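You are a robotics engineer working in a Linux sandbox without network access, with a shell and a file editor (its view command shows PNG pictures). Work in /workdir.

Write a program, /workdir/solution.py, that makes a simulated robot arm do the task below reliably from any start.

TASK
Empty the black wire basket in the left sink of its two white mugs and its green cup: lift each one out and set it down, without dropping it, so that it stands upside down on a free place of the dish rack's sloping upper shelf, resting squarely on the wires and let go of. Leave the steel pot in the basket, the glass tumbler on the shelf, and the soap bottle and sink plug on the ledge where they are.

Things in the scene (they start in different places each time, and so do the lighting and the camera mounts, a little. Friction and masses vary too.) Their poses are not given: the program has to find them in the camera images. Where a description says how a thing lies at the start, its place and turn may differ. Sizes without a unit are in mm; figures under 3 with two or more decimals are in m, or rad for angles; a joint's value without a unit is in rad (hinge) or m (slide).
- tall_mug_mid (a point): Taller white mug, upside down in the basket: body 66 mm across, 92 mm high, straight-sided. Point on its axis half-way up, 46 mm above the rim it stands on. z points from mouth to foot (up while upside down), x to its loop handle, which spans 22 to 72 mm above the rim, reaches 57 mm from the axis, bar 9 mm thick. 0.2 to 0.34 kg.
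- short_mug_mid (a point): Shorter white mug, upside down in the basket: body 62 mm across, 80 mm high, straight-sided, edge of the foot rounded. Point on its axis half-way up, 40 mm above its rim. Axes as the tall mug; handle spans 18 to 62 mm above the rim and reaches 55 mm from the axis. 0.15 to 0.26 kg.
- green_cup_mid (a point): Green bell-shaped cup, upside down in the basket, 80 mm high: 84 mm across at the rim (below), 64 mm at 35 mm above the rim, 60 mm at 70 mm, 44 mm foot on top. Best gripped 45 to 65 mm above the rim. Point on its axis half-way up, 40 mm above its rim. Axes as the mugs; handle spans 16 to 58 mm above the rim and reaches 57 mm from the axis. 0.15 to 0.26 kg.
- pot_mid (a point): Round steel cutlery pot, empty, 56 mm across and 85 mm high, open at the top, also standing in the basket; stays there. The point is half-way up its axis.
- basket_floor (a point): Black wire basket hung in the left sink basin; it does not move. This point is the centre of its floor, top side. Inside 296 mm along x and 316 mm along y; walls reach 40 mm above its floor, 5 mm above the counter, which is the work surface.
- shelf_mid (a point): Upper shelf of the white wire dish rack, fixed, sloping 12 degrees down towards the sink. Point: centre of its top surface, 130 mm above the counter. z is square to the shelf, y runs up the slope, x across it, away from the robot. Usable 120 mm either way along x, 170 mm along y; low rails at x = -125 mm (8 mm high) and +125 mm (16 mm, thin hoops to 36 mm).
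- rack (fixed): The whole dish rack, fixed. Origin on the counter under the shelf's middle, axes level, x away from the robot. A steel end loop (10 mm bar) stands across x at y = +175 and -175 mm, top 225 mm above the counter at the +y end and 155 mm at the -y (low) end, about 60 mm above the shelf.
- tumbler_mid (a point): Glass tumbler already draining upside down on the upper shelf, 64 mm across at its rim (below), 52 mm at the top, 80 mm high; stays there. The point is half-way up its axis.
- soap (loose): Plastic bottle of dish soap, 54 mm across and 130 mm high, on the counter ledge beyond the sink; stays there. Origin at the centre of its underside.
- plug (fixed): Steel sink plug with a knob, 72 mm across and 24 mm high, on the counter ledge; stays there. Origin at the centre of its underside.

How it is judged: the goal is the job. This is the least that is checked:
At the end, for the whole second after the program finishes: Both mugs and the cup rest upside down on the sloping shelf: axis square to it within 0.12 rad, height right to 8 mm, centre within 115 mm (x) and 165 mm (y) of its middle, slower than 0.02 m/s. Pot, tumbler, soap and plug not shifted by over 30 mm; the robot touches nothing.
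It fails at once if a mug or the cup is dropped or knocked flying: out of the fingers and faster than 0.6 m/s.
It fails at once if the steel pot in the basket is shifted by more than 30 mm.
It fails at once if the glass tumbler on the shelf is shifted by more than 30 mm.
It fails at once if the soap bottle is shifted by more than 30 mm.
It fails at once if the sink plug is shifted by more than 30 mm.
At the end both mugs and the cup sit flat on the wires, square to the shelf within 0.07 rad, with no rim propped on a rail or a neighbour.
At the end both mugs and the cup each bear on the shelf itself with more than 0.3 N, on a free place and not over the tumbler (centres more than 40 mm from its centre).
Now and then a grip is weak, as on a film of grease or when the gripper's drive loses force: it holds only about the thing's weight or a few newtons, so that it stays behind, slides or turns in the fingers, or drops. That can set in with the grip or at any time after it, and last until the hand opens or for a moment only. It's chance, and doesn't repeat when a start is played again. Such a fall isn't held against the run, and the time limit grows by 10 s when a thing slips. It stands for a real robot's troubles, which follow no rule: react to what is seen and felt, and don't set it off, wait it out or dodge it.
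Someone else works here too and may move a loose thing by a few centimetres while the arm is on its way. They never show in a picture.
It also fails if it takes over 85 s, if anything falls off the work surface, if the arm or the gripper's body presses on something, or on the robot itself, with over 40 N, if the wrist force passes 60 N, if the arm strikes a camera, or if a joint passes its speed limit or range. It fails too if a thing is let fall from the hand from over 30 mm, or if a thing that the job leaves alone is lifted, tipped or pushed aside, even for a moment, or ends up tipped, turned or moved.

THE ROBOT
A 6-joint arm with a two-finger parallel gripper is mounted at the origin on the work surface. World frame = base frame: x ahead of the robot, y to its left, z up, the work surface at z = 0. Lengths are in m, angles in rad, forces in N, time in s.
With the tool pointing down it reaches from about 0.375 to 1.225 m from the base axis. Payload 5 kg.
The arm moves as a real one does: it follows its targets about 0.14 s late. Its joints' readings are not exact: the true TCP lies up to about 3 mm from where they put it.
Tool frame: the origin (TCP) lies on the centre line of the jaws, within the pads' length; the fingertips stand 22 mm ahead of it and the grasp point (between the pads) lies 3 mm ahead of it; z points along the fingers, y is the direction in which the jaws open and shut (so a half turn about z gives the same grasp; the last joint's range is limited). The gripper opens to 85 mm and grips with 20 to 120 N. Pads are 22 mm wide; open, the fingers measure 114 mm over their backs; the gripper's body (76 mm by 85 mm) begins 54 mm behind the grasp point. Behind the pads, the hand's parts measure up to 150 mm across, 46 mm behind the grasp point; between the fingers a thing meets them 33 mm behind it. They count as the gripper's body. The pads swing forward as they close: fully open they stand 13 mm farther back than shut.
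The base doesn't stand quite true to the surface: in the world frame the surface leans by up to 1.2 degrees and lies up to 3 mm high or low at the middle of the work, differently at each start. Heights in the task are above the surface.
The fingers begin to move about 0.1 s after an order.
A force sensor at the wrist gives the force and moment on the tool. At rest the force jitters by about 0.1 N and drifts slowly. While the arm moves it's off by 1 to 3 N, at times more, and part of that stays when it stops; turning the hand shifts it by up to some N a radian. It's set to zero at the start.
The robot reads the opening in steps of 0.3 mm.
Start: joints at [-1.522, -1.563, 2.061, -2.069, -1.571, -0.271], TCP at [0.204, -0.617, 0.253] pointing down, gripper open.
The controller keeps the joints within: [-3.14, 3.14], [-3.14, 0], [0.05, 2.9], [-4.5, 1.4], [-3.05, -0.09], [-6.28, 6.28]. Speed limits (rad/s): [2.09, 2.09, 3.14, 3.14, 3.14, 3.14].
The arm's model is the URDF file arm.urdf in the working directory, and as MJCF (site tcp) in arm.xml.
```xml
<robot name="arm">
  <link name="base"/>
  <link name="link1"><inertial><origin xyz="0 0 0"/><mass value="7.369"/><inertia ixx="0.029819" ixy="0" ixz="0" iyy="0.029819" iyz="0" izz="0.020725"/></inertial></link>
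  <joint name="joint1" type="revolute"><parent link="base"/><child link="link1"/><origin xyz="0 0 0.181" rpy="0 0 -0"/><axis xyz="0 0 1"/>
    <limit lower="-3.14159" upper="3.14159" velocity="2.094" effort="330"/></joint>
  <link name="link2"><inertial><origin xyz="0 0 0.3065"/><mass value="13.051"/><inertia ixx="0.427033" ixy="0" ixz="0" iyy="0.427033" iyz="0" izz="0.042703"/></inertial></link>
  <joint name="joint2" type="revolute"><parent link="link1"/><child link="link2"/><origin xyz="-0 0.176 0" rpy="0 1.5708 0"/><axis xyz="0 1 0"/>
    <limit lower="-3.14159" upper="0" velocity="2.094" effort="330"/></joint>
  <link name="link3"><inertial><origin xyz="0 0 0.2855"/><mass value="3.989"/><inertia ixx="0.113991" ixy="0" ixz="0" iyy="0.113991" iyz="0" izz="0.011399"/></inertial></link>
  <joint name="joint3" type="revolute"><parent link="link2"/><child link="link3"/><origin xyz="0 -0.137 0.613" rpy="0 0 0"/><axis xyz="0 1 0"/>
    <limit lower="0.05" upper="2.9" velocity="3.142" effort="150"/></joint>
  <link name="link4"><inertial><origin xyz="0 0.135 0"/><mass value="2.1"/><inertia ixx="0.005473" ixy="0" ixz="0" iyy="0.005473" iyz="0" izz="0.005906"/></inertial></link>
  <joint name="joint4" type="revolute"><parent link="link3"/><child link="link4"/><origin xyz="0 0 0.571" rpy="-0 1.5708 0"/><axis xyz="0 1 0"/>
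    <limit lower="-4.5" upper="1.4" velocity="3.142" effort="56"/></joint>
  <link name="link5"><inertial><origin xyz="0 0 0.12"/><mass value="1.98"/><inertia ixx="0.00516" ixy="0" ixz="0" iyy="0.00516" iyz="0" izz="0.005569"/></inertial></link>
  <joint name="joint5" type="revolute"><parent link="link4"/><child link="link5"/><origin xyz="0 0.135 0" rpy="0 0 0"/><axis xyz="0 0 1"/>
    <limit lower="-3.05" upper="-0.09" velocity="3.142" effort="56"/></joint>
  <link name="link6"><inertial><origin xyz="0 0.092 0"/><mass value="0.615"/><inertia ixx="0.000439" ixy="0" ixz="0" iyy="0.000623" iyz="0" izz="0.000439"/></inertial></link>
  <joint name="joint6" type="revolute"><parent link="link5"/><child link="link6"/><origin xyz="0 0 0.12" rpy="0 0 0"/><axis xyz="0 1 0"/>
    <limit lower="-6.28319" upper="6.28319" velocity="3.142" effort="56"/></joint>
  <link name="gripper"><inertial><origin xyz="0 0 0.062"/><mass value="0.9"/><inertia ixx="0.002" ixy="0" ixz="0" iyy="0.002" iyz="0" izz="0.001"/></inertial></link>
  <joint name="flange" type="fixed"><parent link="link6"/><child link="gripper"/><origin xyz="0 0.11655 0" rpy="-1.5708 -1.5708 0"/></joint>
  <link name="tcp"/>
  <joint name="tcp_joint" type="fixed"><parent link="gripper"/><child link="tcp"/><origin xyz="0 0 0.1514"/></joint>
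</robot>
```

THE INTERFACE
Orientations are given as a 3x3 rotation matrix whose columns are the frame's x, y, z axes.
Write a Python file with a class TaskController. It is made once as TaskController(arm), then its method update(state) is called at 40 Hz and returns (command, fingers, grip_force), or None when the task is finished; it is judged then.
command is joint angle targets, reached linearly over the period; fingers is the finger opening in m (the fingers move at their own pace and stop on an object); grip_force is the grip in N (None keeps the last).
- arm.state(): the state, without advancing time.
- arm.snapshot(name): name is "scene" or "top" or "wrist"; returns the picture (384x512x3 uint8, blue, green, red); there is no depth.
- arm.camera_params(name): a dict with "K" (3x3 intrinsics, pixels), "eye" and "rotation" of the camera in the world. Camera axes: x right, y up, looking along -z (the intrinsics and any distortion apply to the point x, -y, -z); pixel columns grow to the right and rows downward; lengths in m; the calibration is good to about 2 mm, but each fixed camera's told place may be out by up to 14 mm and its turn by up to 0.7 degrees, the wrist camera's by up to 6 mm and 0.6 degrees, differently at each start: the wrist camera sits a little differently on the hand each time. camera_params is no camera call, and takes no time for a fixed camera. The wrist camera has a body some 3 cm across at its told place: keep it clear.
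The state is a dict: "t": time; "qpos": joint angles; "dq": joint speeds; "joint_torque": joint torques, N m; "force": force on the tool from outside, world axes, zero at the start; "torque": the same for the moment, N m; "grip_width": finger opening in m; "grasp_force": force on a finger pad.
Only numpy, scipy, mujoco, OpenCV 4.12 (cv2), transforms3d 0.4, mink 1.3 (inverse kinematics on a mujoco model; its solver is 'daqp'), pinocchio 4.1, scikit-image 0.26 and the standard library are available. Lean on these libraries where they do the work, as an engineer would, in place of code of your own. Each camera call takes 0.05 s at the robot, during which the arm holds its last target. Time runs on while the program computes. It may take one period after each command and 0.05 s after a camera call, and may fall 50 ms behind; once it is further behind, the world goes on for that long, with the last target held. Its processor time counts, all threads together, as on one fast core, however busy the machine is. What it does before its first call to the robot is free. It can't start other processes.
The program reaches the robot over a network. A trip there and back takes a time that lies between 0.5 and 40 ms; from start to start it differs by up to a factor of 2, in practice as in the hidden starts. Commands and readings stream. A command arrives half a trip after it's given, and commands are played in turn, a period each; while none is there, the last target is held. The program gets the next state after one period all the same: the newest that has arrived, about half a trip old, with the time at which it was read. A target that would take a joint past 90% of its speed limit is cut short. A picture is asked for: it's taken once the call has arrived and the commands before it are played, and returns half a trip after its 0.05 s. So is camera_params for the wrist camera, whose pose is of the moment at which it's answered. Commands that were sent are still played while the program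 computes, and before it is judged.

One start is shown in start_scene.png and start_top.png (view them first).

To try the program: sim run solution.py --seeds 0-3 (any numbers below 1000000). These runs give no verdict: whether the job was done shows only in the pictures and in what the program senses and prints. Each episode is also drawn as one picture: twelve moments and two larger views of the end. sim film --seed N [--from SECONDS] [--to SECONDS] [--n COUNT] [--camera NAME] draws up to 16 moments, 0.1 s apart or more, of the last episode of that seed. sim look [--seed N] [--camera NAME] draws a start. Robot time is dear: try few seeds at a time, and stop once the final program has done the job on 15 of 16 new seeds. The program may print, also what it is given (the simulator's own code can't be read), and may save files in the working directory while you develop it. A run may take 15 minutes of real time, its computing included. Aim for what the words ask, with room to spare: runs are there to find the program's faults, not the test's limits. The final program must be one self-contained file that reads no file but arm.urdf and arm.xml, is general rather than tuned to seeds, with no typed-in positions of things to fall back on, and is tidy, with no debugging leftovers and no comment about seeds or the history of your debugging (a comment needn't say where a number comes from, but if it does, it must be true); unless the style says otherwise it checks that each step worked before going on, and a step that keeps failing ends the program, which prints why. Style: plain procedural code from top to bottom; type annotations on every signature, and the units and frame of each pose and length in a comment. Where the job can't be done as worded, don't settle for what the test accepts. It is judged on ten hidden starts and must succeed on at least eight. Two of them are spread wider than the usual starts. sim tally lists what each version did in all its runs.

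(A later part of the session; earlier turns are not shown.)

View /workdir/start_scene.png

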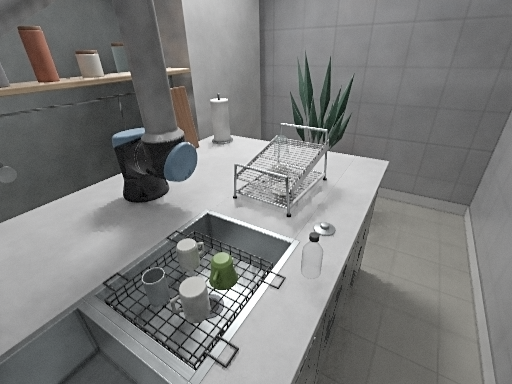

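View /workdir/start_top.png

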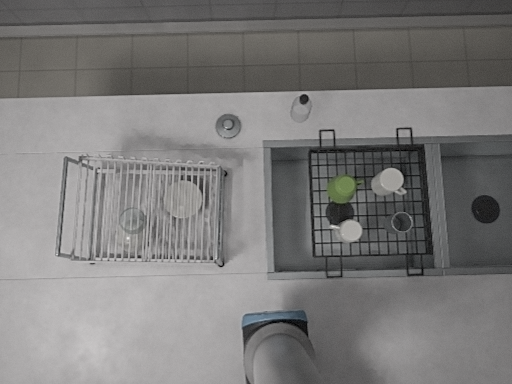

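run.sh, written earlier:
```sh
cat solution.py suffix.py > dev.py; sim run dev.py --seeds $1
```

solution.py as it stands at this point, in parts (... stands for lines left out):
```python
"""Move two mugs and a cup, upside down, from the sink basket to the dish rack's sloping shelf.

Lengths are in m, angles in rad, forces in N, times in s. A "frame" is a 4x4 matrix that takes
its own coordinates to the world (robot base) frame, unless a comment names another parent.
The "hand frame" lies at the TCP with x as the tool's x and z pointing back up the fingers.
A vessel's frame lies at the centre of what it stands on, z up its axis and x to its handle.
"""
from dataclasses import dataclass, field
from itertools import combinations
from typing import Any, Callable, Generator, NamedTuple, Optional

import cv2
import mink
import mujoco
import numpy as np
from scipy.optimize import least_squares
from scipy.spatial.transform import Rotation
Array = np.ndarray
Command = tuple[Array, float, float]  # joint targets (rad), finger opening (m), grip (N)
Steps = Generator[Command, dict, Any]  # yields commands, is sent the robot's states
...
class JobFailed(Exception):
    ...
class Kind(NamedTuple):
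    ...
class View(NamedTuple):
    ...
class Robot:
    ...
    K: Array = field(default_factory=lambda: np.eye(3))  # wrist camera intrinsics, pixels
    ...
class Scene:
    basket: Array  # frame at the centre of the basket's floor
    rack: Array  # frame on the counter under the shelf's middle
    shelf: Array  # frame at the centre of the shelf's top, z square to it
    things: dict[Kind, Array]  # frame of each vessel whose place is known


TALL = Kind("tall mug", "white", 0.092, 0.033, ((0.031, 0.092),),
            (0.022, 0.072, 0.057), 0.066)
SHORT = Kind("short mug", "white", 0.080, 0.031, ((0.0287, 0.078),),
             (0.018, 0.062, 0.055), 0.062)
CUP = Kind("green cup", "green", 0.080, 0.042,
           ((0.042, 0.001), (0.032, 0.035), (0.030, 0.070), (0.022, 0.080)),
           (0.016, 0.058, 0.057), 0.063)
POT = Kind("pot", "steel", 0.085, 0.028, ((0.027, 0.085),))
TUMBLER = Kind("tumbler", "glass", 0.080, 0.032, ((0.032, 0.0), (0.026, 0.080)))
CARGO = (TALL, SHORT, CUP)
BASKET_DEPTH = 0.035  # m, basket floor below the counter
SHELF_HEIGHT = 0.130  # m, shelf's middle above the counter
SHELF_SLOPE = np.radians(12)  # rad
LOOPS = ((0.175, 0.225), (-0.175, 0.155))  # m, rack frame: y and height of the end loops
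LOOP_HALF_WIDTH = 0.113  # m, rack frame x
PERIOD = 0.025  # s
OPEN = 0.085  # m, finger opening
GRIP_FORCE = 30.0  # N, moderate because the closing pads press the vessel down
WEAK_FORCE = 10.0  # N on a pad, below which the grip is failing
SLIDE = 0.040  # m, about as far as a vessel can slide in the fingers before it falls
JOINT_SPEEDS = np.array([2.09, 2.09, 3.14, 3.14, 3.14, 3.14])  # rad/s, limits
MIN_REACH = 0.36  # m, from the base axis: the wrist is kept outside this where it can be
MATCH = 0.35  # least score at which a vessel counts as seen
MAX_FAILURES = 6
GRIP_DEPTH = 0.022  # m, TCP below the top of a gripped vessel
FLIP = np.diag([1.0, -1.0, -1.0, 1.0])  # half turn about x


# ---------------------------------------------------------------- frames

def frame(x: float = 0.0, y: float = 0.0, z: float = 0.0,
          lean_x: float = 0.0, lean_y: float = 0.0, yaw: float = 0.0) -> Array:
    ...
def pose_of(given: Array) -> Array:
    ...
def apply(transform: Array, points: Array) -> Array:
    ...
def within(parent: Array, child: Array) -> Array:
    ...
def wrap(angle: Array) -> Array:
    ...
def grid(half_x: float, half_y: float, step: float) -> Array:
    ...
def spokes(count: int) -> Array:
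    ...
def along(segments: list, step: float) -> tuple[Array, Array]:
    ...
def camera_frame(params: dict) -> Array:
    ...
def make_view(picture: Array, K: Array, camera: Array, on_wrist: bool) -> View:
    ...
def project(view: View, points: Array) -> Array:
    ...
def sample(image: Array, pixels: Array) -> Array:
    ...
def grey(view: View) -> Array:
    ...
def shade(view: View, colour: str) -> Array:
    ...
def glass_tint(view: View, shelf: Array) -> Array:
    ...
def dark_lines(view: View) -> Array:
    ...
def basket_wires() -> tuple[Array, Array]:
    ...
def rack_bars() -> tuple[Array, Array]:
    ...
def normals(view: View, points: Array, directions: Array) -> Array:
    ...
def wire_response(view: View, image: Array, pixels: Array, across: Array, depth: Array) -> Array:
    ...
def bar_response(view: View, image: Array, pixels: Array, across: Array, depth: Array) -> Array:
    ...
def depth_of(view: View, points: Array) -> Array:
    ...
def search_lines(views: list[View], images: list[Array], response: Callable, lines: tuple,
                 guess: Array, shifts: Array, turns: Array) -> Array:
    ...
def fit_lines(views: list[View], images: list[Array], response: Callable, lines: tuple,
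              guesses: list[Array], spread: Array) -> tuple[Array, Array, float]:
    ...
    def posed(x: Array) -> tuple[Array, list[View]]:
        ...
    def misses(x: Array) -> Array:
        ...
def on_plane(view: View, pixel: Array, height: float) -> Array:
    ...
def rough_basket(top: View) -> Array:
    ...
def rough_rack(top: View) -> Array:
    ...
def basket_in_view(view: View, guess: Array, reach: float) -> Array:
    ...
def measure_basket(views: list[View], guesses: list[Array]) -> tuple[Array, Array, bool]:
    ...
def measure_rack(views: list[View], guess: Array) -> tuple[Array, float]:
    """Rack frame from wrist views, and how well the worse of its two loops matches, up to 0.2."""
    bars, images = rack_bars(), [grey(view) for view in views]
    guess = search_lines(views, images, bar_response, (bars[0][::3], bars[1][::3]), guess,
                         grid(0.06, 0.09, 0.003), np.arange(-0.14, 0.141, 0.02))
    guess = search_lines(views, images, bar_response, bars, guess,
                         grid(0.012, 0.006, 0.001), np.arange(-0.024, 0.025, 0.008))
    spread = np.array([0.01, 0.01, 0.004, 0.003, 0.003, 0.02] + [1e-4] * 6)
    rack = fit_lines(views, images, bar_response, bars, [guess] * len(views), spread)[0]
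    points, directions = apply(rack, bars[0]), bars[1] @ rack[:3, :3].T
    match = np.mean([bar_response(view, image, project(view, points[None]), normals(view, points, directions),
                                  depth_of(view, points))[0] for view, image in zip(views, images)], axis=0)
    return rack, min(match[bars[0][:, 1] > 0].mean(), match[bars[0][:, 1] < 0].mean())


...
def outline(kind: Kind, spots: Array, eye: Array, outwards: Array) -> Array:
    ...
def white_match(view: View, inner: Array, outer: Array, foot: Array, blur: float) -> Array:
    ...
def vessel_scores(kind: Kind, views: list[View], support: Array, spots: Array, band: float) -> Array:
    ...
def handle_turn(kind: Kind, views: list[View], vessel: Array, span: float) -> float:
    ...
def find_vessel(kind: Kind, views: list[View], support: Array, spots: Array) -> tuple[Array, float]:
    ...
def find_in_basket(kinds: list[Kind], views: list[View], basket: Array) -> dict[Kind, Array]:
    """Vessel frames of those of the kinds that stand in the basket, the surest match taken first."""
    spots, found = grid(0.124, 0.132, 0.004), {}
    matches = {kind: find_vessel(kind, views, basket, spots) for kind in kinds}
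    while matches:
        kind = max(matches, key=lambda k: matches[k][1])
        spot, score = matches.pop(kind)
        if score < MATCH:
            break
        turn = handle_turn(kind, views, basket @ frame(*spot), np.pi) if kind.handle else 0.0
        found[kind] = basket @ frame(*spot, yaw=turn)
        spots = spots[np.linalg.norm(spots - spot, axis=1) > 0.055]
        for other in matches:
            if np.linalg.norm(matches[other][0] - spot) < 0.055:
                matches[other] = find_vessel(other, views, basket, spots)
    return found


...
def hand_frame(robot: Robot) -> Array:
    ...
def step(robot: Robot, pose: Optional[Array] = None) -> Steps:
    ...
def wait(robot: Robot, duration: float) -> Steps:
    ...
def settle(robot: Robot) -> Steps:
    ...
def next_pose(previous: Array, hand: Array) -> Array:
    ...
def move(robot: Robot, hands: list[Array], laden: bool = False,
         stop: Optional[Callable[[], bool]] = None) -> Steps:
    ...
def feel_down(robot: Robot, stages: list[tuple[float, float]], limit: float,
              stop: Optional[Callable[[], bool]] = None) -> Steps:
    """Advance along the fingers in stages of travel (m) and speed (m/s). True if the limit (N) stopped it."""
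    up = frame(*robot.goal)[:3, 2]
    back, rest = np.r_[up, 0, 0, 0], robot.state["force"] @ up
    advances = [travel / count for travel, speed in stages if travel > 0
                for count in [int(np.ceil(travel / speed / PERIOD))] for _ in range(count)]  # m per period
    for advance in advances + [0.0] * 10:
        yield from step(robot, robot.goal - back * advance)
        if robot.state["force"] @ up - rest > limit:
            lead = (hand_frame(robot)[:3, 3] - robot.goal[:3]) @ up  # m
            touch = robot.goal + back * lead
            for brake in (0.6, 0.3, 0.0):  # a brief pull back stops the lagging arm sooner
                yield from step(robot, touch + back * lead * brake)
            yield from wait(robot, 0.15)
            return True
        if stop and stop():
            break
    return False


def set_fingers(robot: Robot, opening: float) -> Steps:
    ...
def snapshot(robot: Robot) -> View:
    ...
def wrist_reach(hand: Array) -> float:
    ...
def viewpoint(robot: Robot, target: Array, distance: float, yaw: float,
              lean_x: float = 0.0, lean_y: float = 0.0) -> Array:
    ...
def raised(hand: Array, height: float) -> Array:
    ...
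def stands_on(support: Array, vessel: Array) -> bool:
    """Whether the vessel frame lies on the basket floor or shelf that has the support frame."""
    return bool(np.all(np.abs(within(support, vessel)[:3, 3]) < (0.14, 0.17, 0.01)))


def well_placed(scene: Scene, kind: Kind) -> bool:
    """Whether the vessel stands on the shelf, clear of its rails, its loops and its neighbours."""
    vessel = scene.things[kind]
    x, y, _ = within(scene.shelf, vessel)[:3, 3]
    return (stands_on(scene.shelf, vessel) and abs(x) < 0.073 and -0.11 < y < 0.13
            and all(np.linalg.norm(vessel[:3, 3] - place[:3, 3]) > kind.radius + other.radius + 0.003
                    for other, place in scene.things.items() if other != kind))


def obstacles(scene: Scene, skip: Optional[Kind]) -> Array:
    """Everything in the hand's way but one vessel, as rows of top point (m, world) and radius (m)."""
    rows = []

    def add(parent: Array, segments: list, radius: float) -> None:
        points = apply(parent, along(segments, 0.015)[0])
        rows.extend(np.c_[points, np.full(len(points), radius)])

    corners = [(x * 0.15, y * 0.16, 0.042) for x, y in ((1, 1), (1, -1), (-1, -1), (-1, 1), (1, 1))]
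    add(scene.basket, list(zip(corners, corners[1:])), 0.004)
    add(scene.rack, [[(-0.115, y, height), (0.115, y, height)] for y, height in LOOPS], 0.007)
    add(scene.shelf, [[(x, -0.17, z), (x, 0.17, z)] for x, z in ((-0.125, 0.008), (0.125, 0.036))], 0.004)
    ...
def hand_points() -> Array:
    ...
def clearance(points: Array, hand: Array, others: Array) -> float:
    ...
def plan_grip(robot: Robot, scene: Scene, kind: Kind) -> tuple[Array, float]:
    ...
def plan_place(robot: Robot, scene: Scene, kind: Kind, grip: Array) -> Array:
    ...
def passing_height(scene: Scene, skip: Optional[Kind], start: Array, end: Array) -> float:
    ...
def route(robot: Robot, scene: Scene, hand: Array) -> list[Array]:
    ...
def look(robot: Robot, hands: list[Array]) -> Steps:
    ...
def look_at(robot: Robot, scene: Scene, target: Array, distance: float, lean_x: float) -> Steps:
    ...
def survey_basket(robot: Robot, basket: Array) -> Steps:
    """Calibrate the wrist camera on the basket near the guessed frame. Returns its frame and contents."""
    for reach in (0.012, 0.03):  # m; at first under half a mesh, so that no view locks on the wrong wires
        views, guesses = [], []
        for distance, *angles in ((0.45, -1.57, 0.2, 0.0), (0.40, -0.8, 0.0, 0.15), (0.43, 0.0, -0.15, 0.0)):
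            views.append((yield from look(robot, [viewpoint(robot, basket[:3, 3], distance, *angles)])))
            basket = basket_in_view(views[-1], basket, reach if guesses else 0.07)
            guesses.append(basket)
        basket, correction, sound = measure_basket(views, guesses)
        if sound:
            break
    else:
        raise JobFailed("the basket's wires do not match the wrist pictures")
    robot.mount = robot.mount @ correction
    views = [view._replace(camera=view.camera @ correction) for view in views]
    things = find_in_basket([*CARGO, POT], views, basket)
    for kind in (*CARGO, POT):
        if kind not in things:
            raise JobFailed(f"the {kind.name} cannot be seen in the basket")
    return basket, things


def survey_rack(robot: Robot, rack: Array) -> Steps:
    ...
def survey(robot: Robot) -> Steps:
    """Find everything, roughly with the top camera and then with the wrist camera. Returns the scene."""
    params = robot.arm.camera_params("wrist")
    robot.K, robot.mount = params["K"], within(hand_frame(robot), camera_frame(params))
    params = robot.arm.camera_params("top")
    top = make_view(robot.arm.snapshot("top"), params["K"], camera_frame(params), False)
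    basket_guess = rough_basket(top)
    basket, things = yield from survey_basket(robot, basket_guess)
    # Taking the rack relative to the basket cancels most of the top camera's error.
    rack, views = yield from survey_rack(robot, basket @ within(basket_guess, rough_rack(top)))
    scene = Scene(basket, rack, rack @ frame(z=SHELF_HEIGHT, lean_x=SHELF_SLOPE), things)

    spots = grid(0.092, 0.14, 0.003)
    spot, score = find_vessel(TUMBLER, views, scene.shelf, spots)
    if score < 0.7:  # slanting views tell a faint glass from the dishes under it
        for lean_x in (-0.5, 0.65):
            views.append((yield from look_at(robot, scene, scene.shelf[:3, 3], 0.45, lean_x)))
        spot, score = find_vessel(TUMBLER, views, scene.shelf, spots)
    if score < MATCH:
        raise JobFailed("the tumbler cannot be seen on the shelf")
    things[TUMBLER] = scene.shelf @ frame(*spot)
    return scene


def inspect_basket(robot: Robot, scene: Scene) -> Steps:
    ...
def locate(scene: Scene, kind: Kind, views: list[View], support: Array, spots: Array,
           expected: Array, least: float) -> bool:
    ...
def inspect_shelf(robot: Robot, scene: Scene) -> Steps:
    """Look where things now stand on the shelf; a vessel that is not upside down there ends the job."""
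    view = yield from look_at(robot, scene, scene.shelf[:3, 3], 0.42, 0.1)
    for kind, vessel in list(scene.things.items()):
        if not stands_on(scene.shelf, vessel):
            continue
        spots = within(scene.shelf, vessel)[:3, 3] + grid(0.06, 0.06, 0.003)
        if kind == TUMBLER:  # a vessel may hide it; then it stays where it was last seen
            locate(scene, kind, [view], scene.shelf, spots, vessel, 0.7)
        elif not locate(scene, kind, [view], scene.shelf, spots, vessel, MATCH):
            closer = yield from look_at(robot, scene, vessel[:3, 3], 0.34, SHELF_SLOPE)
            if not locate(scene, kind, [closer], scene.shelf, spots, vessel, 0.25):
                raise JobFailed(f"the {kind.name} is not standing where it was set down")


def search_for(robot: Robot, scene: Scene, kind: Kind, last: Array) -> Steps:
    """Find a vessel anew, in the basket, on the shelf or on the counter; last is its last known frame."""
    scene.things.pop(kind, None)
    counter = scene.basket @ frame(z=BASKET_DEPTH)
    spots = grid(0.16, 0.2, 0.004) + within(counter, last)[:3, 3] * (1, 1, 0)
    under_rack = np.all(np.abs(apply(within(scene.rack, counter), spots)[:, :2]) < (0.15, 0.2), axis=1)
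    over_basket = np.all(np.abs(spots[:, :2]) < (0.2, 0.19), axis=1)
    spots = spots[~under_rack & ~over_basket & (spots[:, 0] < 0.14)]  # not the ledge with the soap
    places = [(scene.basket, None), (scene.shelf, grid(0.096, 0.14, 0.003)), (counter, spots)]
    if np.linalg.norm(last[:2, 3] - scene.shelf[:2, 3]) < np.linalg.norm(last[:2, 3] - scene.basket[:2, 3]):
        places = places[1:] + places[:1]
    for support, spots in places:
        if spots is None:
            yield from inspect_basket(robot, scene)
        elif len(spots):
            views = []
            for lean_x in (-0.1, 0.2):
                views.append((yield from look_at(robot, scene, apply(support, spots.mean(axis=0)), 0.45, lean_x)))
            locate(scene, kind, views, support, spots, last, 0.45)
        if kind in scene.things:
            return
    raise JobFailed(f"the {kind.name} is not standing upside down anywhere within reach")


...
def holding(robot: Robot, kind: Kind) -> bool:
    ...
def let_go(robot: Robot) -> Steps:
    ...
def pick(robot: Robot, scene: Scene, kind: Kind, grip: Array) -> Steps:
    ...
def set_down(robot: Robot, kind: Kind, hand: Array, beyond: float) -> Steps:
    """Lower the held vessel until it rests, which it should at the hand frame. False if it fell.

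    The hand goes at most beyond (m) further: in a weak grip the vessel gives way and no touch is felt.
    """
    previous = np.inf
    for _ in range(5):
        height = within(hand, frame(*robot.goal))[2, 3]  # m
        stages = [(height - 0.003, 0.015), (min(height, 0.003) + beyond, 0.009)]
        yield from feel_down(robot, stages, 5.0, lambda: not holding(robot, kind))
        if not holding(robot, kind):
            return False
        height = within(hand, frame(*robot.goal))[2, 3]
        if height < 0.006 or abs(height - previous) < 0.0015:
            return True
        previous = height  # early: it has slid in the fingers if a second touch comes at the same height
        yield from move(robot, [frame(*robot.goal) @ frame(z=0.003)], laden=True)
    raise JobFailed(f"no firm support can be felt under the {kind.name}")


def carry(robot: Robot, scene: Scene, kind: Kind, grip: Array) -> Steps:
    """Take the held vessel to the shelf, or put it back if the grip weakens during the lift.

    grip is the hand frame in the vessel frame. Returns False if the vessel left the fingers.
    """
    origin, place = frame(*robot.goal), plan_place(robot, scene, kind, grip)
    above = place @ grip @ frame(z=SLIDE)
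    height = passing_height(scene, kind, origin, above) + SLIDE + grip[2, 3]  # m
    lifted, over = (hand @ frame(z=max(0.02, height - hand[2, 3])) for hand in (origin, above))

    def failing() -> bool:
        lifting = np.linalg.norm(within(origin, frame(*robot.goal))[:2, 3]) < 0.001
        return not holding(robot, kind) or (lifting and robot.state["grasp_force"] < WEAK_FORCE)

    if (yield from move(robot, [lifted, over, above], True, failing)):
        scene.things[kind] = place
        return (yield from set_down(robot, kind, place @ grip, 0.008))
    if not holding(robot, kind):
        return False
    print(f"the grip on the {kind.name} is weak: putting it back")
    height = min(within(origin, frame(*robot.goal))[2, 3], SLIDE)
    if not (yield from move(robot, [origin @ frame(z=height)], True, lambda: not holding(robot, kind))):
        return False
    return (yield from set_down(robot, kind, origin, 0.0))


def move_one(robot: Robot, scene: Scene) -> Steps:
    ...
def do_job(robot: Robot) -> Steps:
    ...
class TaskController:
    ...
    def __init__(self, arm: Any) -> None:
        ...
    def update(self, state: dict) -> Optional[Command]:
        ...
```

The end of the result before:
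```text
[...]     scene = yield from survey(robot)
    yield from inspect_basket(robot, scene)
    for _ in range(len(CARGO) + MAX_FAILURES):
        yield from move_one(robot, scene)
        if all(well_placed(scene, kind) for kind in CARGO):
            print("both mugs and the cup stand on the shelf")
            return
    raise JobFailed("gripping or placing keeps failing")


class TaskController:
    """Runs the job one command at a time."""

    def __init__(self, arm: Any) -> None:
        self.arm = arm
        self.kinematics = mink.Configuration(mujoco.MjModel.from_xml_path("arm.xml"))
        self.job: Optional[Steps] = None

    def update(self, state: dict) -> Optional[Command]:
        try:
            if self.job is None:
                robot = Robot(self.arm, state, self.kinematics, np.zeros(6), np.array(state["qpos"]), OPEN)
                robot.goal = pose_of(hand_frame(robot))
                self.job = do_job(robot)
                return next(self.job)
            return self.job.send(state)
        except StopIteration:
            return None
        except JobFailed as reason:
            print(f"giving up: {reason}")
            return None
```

```bash
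cd /workdir; python - <<'E'
import pickle,glob
from solution import *
np.set_printoptions(suppress=True,precision=3,linewidth=170)
for f in sorted(glob.glob('d/r_*')+glob.glob('d/old/r_*')):
    L=pickle.load(open(f,'rb'))
    if 'scene' not in L: continue
    top=make_view(*L['views'][0][:4]);b,r,sh,th,m=L['scene'];g=rough_basket(top);out=[]
    for k in (*CARGO,POT):
        p=within(b,th[k.name])[:3,3]*[1,1,0];q,s=find_vessel(k,[top],g,p+grid(.05,.05,.002));out.append(int(np.linalg.norm(q-p)*1000))
    print(f[-13:-4],out,end=' | ')
I=[cv2.imread(f'pics/film_36_{s}.png')[675:990,60:540] for s in range(100,108)]
cv2.imwrite('v.png',np.vstack([np.hstack(I[:4]),np.hstack(I[4:])]))
E
```

View /workdir/v.png

```text
214681948 [4, 3, 7, 2] | 214689018 [3, 2, 0, 2] | 214898173 [2, 3, 3, 2] | 214901443 [1, 1, 2, 1] | 214905903 [0, 0, 1, 1] | 214971595 [1, 1, 3, 1] | 214992361 [1, 4, 2, 3] | 215148199 [2, 1, 0, 2] | 215153286 [3, 3, 4, 4] | 215158326 [0, 2, 3, 1] | 215159677 [1, 1, 1, 2] | 215450639 [1, 2, 4, 2] | 215450720 [3, 3, 5, 1] | 215479283 [2, 4, 2, 1] | 215508653 [2, 4, 3, 1] | 216135388 [2, 1, 0, 1] | 216137230 [2, 4, 2, 2] | 216415590 [2, 2, 1, 4] | 216475517 [3, 3, 4, 1] | 216531340 [3, 3, 5, 4] | 216582987 [2, 3, 1, 1] | 216656475 [2, 4, 5, 1] | 216661873 [2, 1, 6, 1] | 216662073 [2, 3, 1, 1] | 216676586 [4, 5, 1, 3] | 216757786 [2, 0, 8, 2] | 216782590 [4, 2, 1, 2] | 216783564 [1, 1, 3, 0] | 216794381 [0, 2, 2, 2] | 216991292 [2, 4, 2, 1] | 217128546 [2, 0, 8, 2] |
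```

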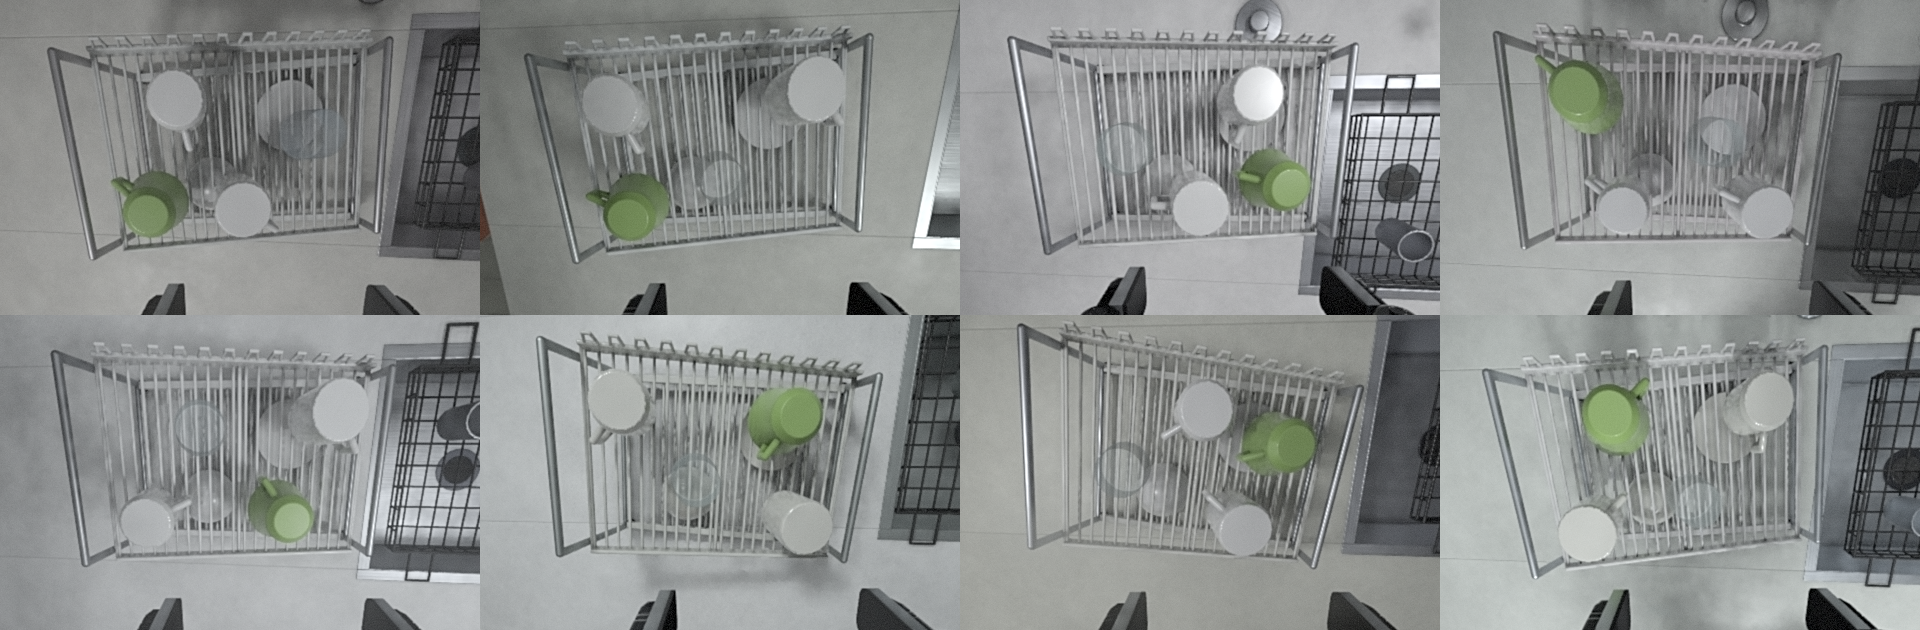

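```bash
cd /workdir; python - <<'E'
s=open('solution.py').read()
def rep(a,b):
    global s
    assert s.count(a)==1,a
    s=s.replace(a,b)
rep('''        if score < MATCH:
            break
''','''        if score < (MATCH / 2 if kind == POT else MATCH):  # little else looks like the pot's rim
            continue
''')
rep("abs(height - previous) < 0.0015","abs(height - previous) < 0.003")
rep('''    advances = [travel / count for travel, speed in stages if travel > 0
                for count in [int(np.ceil(travel / speed / PERIOD))] for _ in range(count)]  # m per period
    for advance in advances + [0.0] * 10:
''','''    advances = []  # m per period
    for travel, speed in stages:
        if travel > 0:
            count = int(np.ceil(travel / speed / PERIOD))
            advances += [travel / count] * count
    for advance in advances + [0.0] * 10:  # the arm lags, so go on feeling while it catches up
''')
rep('''TALL = Kind("tall mug", "white", 0.092, 0.033, ((0.031, 0.092),),
            (0.022, 0.072, 0.057), 0.066)
SHORT = Kind("short mug", "white", 0.080, 0.031, ((0.0287, 0.078),),
             (0.018, 0.062, 0.055), 0.062)''','''# The white mugs' glossy sides mirror their surroundings, so only the foot's edge is their outline.
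TALL = Kind("tall mug", "white", 0.092, 0.033, ((0.031, 0.092),), (0.022, 0.072, 0.057), 0.066)
SHORT = Kind("short mug", "white", 0.080, 0.031, ((0.0287, 0.078),), (0.018, 0.062, 0.055), 0.062)''')
rep("MAX_FAILURES = 6\n","MAX_FAILURES = 6  # failed tries at moving a vessel before the job is given up\n")
rep("A vessel's frame lies at the centre of what it stands on, z up its axis and x to its handle.","A vessel's frame lies at the centre of its underside, z up its axis and x towards its handle.")
rep("    spread = np.array([0.01, 0.01, 0.004, 0.003, 0.003, 0.02] + [1e-4] * 6)\n","    spread = np.array([0.01, 0.01, 0.004, 0.003, 0.003, 0.02] + [1e-4] * 6)  # m, rad; the mount is known\n")
rep("        views, guesses = [], []\n","        views, guesses = [], []  # from each distance (m), yaw and lean about x and y (rad)\n")
rep("    x, y, _ = within(scene.shelf, vessel)[:3, 3]\n","    x, y, _ = within(scene.shelf, vessel)[:3, 3]  # m, shelf frame\n")
rep("    spots = grid(0.16, 0.2, 0.004) + within(counter, last)[:3, 3] * (1, 1, 0)\n","    spots = grid(0.16, 0.2, 0.004) + within(counter, last)[:3, 3] * (1, 1, 0)  # m, counter frame\n")
rep("    spots = grid(0.092, 0.14, 0.003)\n","    spots = grid(0.092, 0.14, 0.003)  # m, shelf frame\n")
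rep("within(scene.shelf, vessel)[:3, 3] + grid(0.06, 0.06, 0.003)\n","within(scene.shelf, vessel)[:3, 3] + grid(0.06, 0.06, 0.003)  # m, shelf frame\n")
rep("    spots, found = grid(0.124, 0.132, 0.004), {}\n","    spots, found = grid(0.124, 0.132, 0.004), {}  # m, basket frame\n")
rep("    def add(parent: Array, segments: list, radius: float) -> None:\n",'    def add(parent: Array, segments: list, radius: float) -> None:\n        """Add bars of the radius along the segments (m, parent frame)."""\n')
rep('''    return bool(np.all(np.abs(within(support, vessel)[:3, 3]) < (0.14, 0.17, 0.01)))''','''    return bool(np.all(np.abs(within(support, vessel)[:3, 3]) < (0.14, 0.17, 0.01)))  # m, support frame''')
rep("    height = min(within(origin, frame(*robot.goal))[2, 3], SLIDE)\n","    height = min(within(origin, frame(*robot.goal))[2, 3], SLIDE)  # m\n")
open('solution.py','w').write(s)
E
grep -n 'print(' solution.py; awk 'length>118' solution.py; sim run solution.py --seeds 200-207
```

```text
924:        print(f"the {kind.name} is no longer where it was seen")
933:    print(f"the fingers did not close on the {kind.name}")
977:    print(f"the grip on the {kind.name} is weak: putting it back")
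997:            print(f"the {kind.name} slipped from the fingers")
1013:            print("both mugs and the cup stand on the shelf")
1037:            print(f"giving up: {reason}")
seed 200: ran (54.65 s, 1.97 s of it while the program computed)
  peaks (forces smoothed over 0.04 s; joint_speed as a share of its limit): {'wrist_N': 18.91, 'joint_speed': 0.72}
  printed:
    both mugs and the cup stand on the shelf
seed 201: ran (56.39 s, 2.08 s of it while the program computed)
  peaks (forces smoothed over 0.04 s; joint_speed as a share of its limit): {'wrist_N': 23.75, 'joint_speed': 0.74}
  printed:
    both mugs and the cup stand on the shelf
seed 202: ran (61.34 s, 2.1 s of it while the program computed)
  peaks (forces smoothed over 0.04 s; joint_speed as a share of its limit): {'wrist_N': 24.39, 'joint_speed': 0.72}
  printed:
    the grip on the short mug is weak: putting it back
    both mugs and the cup stand on the shelf
seed 203: ran (56.94 s, 1.97 s of it while the program computed)
  peaks (forces smoothed over 0.04 s; joint_speed as a share of its limit): {'wrist_N': 38.46, 'joint_speed': 0.75}
  printed:
    both mugs and the cup stand on the shelf
seed 204: ran (54.39 s, 1.88 s of it while the program computed)
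  peaks (forces smoothed over 0.04 s; joint_speed as a share of its limit): {'wrist_N': 21.59, 'joint_speed': 0.74}
  printed:
    both mugs and the cup stand on the shelf
seed 205: ran (55.73 s, 2.01 s of it while the program computed)
  peaks (forces smoothed over 0.04 s; joint_speed as a share of its limit): {'wrist_N': 17.47, 'joint_speed': 0.71}
  printed:
    both mugs and the cup stand on the shelf
seed 206: ran (58.13 s, 1.95 s of it while the program computed)
  peaks (forces smoothed over 0.04 s; joint_speed as a share of its limit): {'wrist_N': 20.48, 'joint_speed': 0.75}
  printed:
    both mugs and the cup stand on the shelf
seed 207: ran (57.48 s, 1.94 s of it while the program computed)
  peaks (forces smoothed over 0.04 s; joint_speed as a share of its limit): {'wrist_N': 21.87, 'joint_speed': 0.76}
  printed:
    both mugs and the cup stand on the shelf
seed 200 drawn, picture: /workdir/pics/film_46_200.png
seed 201 drawn, picture: /workdir/pics/film_46_201.png
seed 202 drawn, picture: /workdir/pics/film_46_202.png
seed 203 drawn, picture: /workdir/pics/film_46_203.png
seed 204 drawn, picture: /workdir/pics/film_46_204.png
seed 205 drawn, picture: /workdir/pics/film_46_205.png
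seed 206 drawn, picture: /workdir/pics/film_46_206.png
seed 207 drawn, picture: /workdir/pics/film_46_207.png
8 run
```

```bash
cd /workdir; sim run solution.py --seeds 208-215; python - <<'E'
import cv2,glob,numpy as np
I=[cv2.imread(glob.glob(f'pics/film_*_{s}.png')[0])[675:990,60:540] for s in range(200,216)]
cv2.imwrite('v.png',np.vstack([np.hstack(I[i:i+4]) for i in range(0,16,4)]))
I=[]
for s in range(200,216):
    f=cv2.imread(glob.glob(f'pics/film_*_{s}.png')[0]);I.append(cv2.resize(np.hstack([f[60:225,50:230],f[510:675,950:1130]]),None,fx=1.35,fy=1.35))
cv2.imwrite('v_a.png',np.vstack([np.hstack(I[i:i+4]) for i in range(0,16,4)]))
E
```

View /workdir/v.png

View /workdir/v_a.png

```text
seed 208: ran (55.23 s, 2.04 s of it while the program computed)
  peaks (forces smoothed over 0.04 s; joint_speed as a share of its limit): {'wrist_N': 23.06, 'joint_speed': 0.69}
  printed:
    both mugs and the cup stand on the shelf
seed 209: ran (56.62 s, 1.99 s of it while the program computed)
  peaks (forces smoothed over 0.04 s; joint_speed as a share of its limit): {'wrist_N': 19.48, 'joint_speed': 0.7}
  printed:
    both mugs and the cup stand on the shelf
seed 210: ran (57.16 s, 2.04 s of it while the program computed)
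  peaks (forces smoothed over 0.04 s; joint_speed as a share of its limit): {'wrist_N': 19.53, 'joint_speed': 0.75}
  printed:
    both mugs and the cup stand on the shelf
seed 211: ran (55.07 s, 2.1 s of it while the program computed)
  peaks (forces smoothed over 0.04 s; joint_speed as a share of its limit): {'wrist_N': 20.62, 'joint_speed': 0.65}
  printed:
    both mugs and the cup stand on the shelf
seed 212: ran (55.96 s, 2.11 s of it while the program computed)
  peaks (forces smoothed over 0.04 s; joint_speed as a share of its limit): {'wrist_N': 27.56, 'joint_speed': 0.66}
  printed:
    both mugs and the cup stand on the shelf
seed 213: ran (54.73 s, 1.99 s of it while the program computed)
  peaks (forces smoothed over 0.04 s; joint_speed as a share of its limit): {'wrist_N': 16.09, 'joint_speed': 0.72}
  printed:
    both mugs and the cup stand on the shelf
seed 214: ran (64.96 s, 1.92 s of it while the program computed)
  peaks (forces smoothed over 0.04 s; joint_speed as a share of its limit): {'wrist_N': 22.22, 'joint_speed': 0.76}
  printed:
    the grip on the short mug is weak: putting it back
    both mugs and the cup stand on the shelf
seed 215: ran (61.01 s, 2.17 s of it while the program computed)
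  peaks (forces smoothed over 0.04 s; joint_speed as a share of its limit): {'wrist_N': 17.56, 'joint_speed': 0.63}
  printed:
    both mugs and the cup stand on the shelf
seed 208 drawn, picture: /workdir/pics/film_54_208.png
seed 209 drawn, picture: /workdir/pics/film_54_209.png
seed 210 drawn, picture: /workdir/pics/film_54_210.png
seed 211 drawn, picture: /workdir/pics/film_54_211.png
seed 212 drawn, picture: /workdir/pics/film_54_212.png
seed 213 drawn, picture: /workdir/pics/film_54_213.png
seed 214 drawn, picture: /workdir/pics/film_54_214.png
seed 215 drawn, picture: /workdir/pics/film_54_215.png
8 run
```

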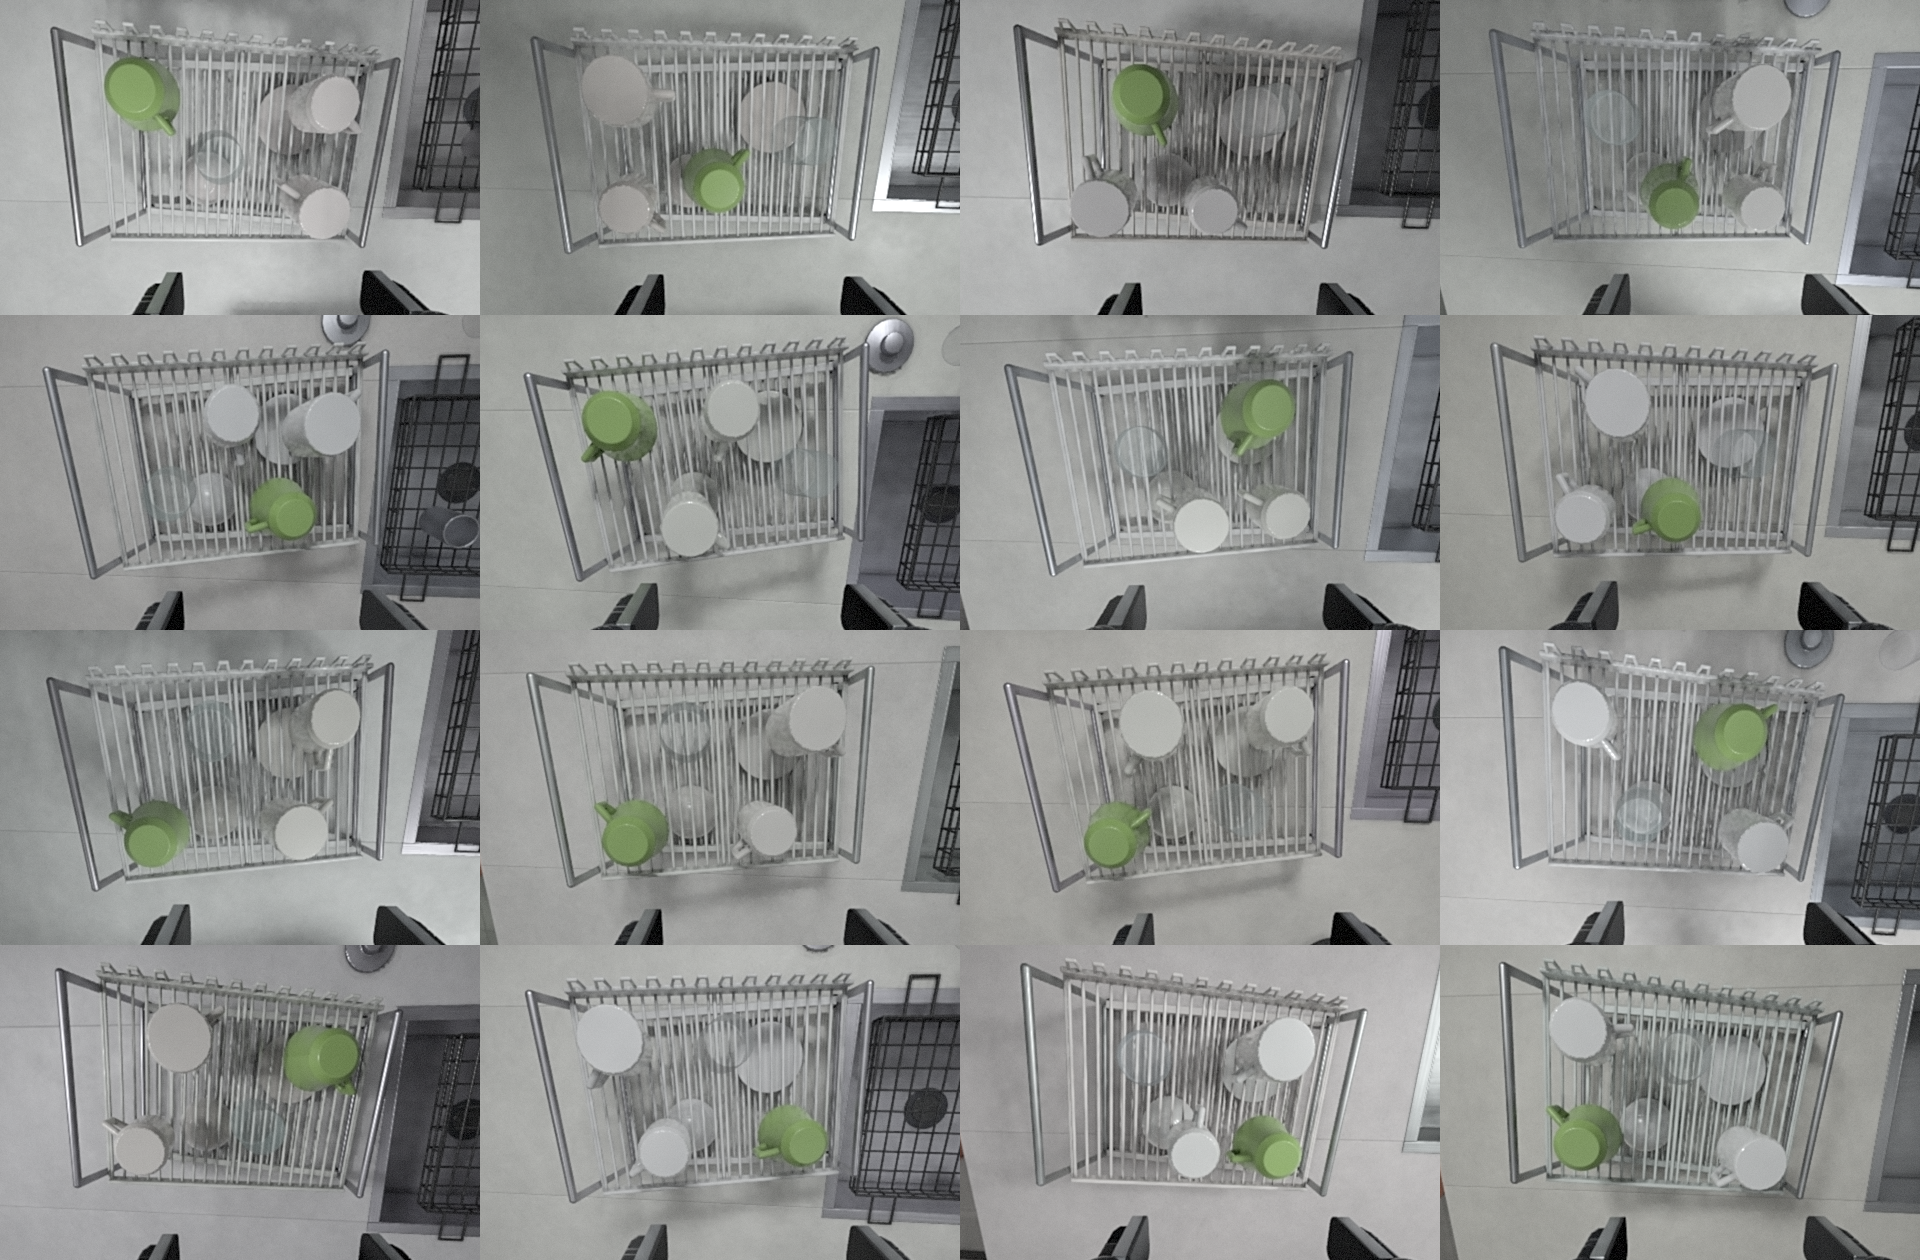

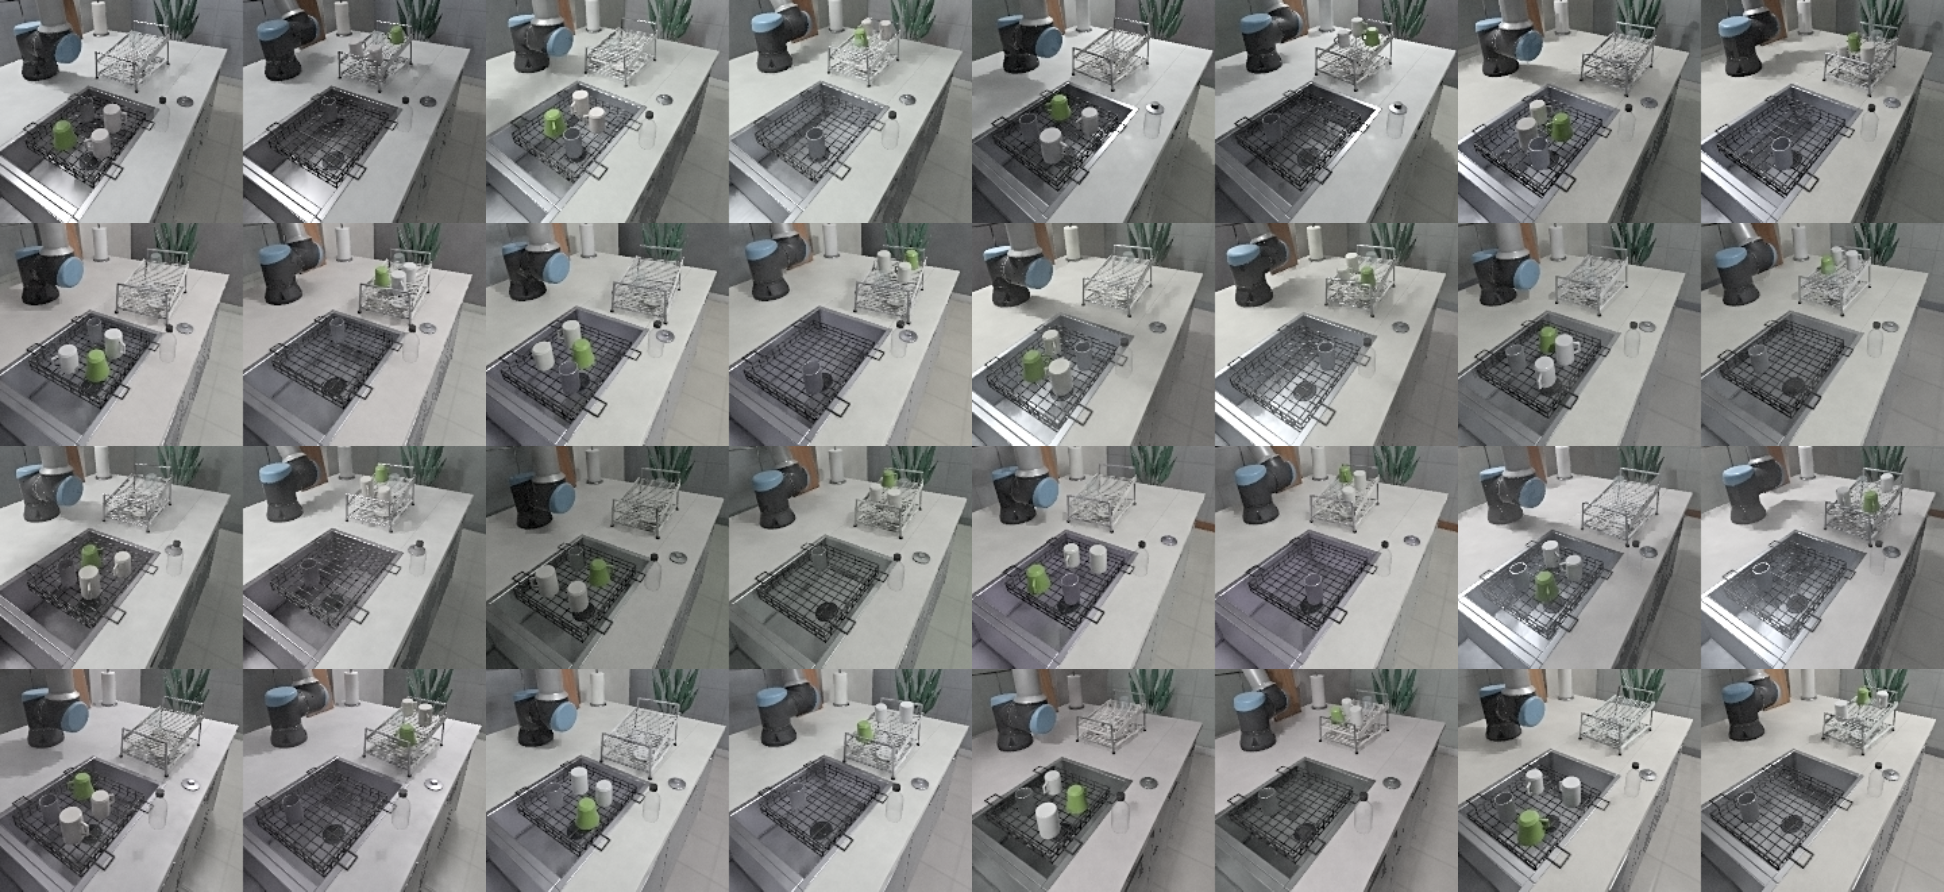

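```bash
cd /workdir; mkdir -p /tmp/devfiles; for f in *.py run.sh log.txt v.png v_a.png d __pycache__; do [ "$f" != solution.py ] && mv $f /tmp/devfiles/; done; ls; sim tally; python - <<'E'
import ast
t=ast.parse(open('solution.py').read())
print([n.name for n in ast.walk(t) if isinstance(n,ast.FunctionDef) and (n.returns is None or any(a.annotation is None and a.arg!='self' for a in n.args.args))])
E
```

```text
arm.urdf
arm.xml
pics
solution.py
start_scene.png
start_top.png
versions 1-2: 5 runs
version 3, dev.py: 2 runs, on seeds 0-1; peak wrist force 40 N, highest fall 0 mm, largest shift of a thing to be left alone 0 mm
version 4, dev.py: 6 runs, on seeds 2-7; peak wrist force 40 N, highest fall 0 mm, largest shift of a thing to be left alone 0 mm
version 5, dev_drop.py: 4 runs, on seeds 8-11; peak wrist force 36 N, highest fall 486 mm, largest shift of a thing to be left alone 100 mm
version 6, dev_t.py: 4 runs, on seeds 27-28,30,33; peak wrist force 2 N, highest fall 0 mm, largest shift of a thing to be left alone 0 mm
version 7, dev.py: 4 runs, on seeds 8,24,33,39; peak wrist force 60 N, highest fall 0 mm, largest shift of a thing to be left alone 0 mm
version 8, dev_f.py: 1 runs, on seeds 24; peak wrist force 24 N, highest fall 31 mm, largest shift of a thing to be left alone 0 mm
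version 9, dev_f.py: 1 runs, on seeds 33; peak wrist force 14 N, highest fall 88 mm, largest shift of a thing to be left alone 0 mm
version 10, dev_f.py: 1 runs, on seeds 10; peak wrist force 13 N, highest fall 236 mm, largest shift of a thing to be left alone 0 mm
version 11, dev.py: 8 runs, on seeds 100-107; peak wrist force 32 N, highest fall 0 mm, largest shift of a thing to be left alone 0 mm
version 12, dev_f.py: 1 runs, on seeds 39; peak wrist force 35 N, highest fall 0 mm, largest shift of a thing to be left alone 0 mm
version 13, dev_f.py: 1 runs, on seeds 104; peak wrist force 24 N, highest fall 0 mm, largest shift of a thing to be left alone 0 mm
version 14, solution.py as it stands: 16 runs, on seeds 200-215; peak wrist force 38 N, highest fall 0 mm, largest shift of a thing to be left alone 0 mm
[]
mv: cannot stat '__pycache__': No such file or directory
```

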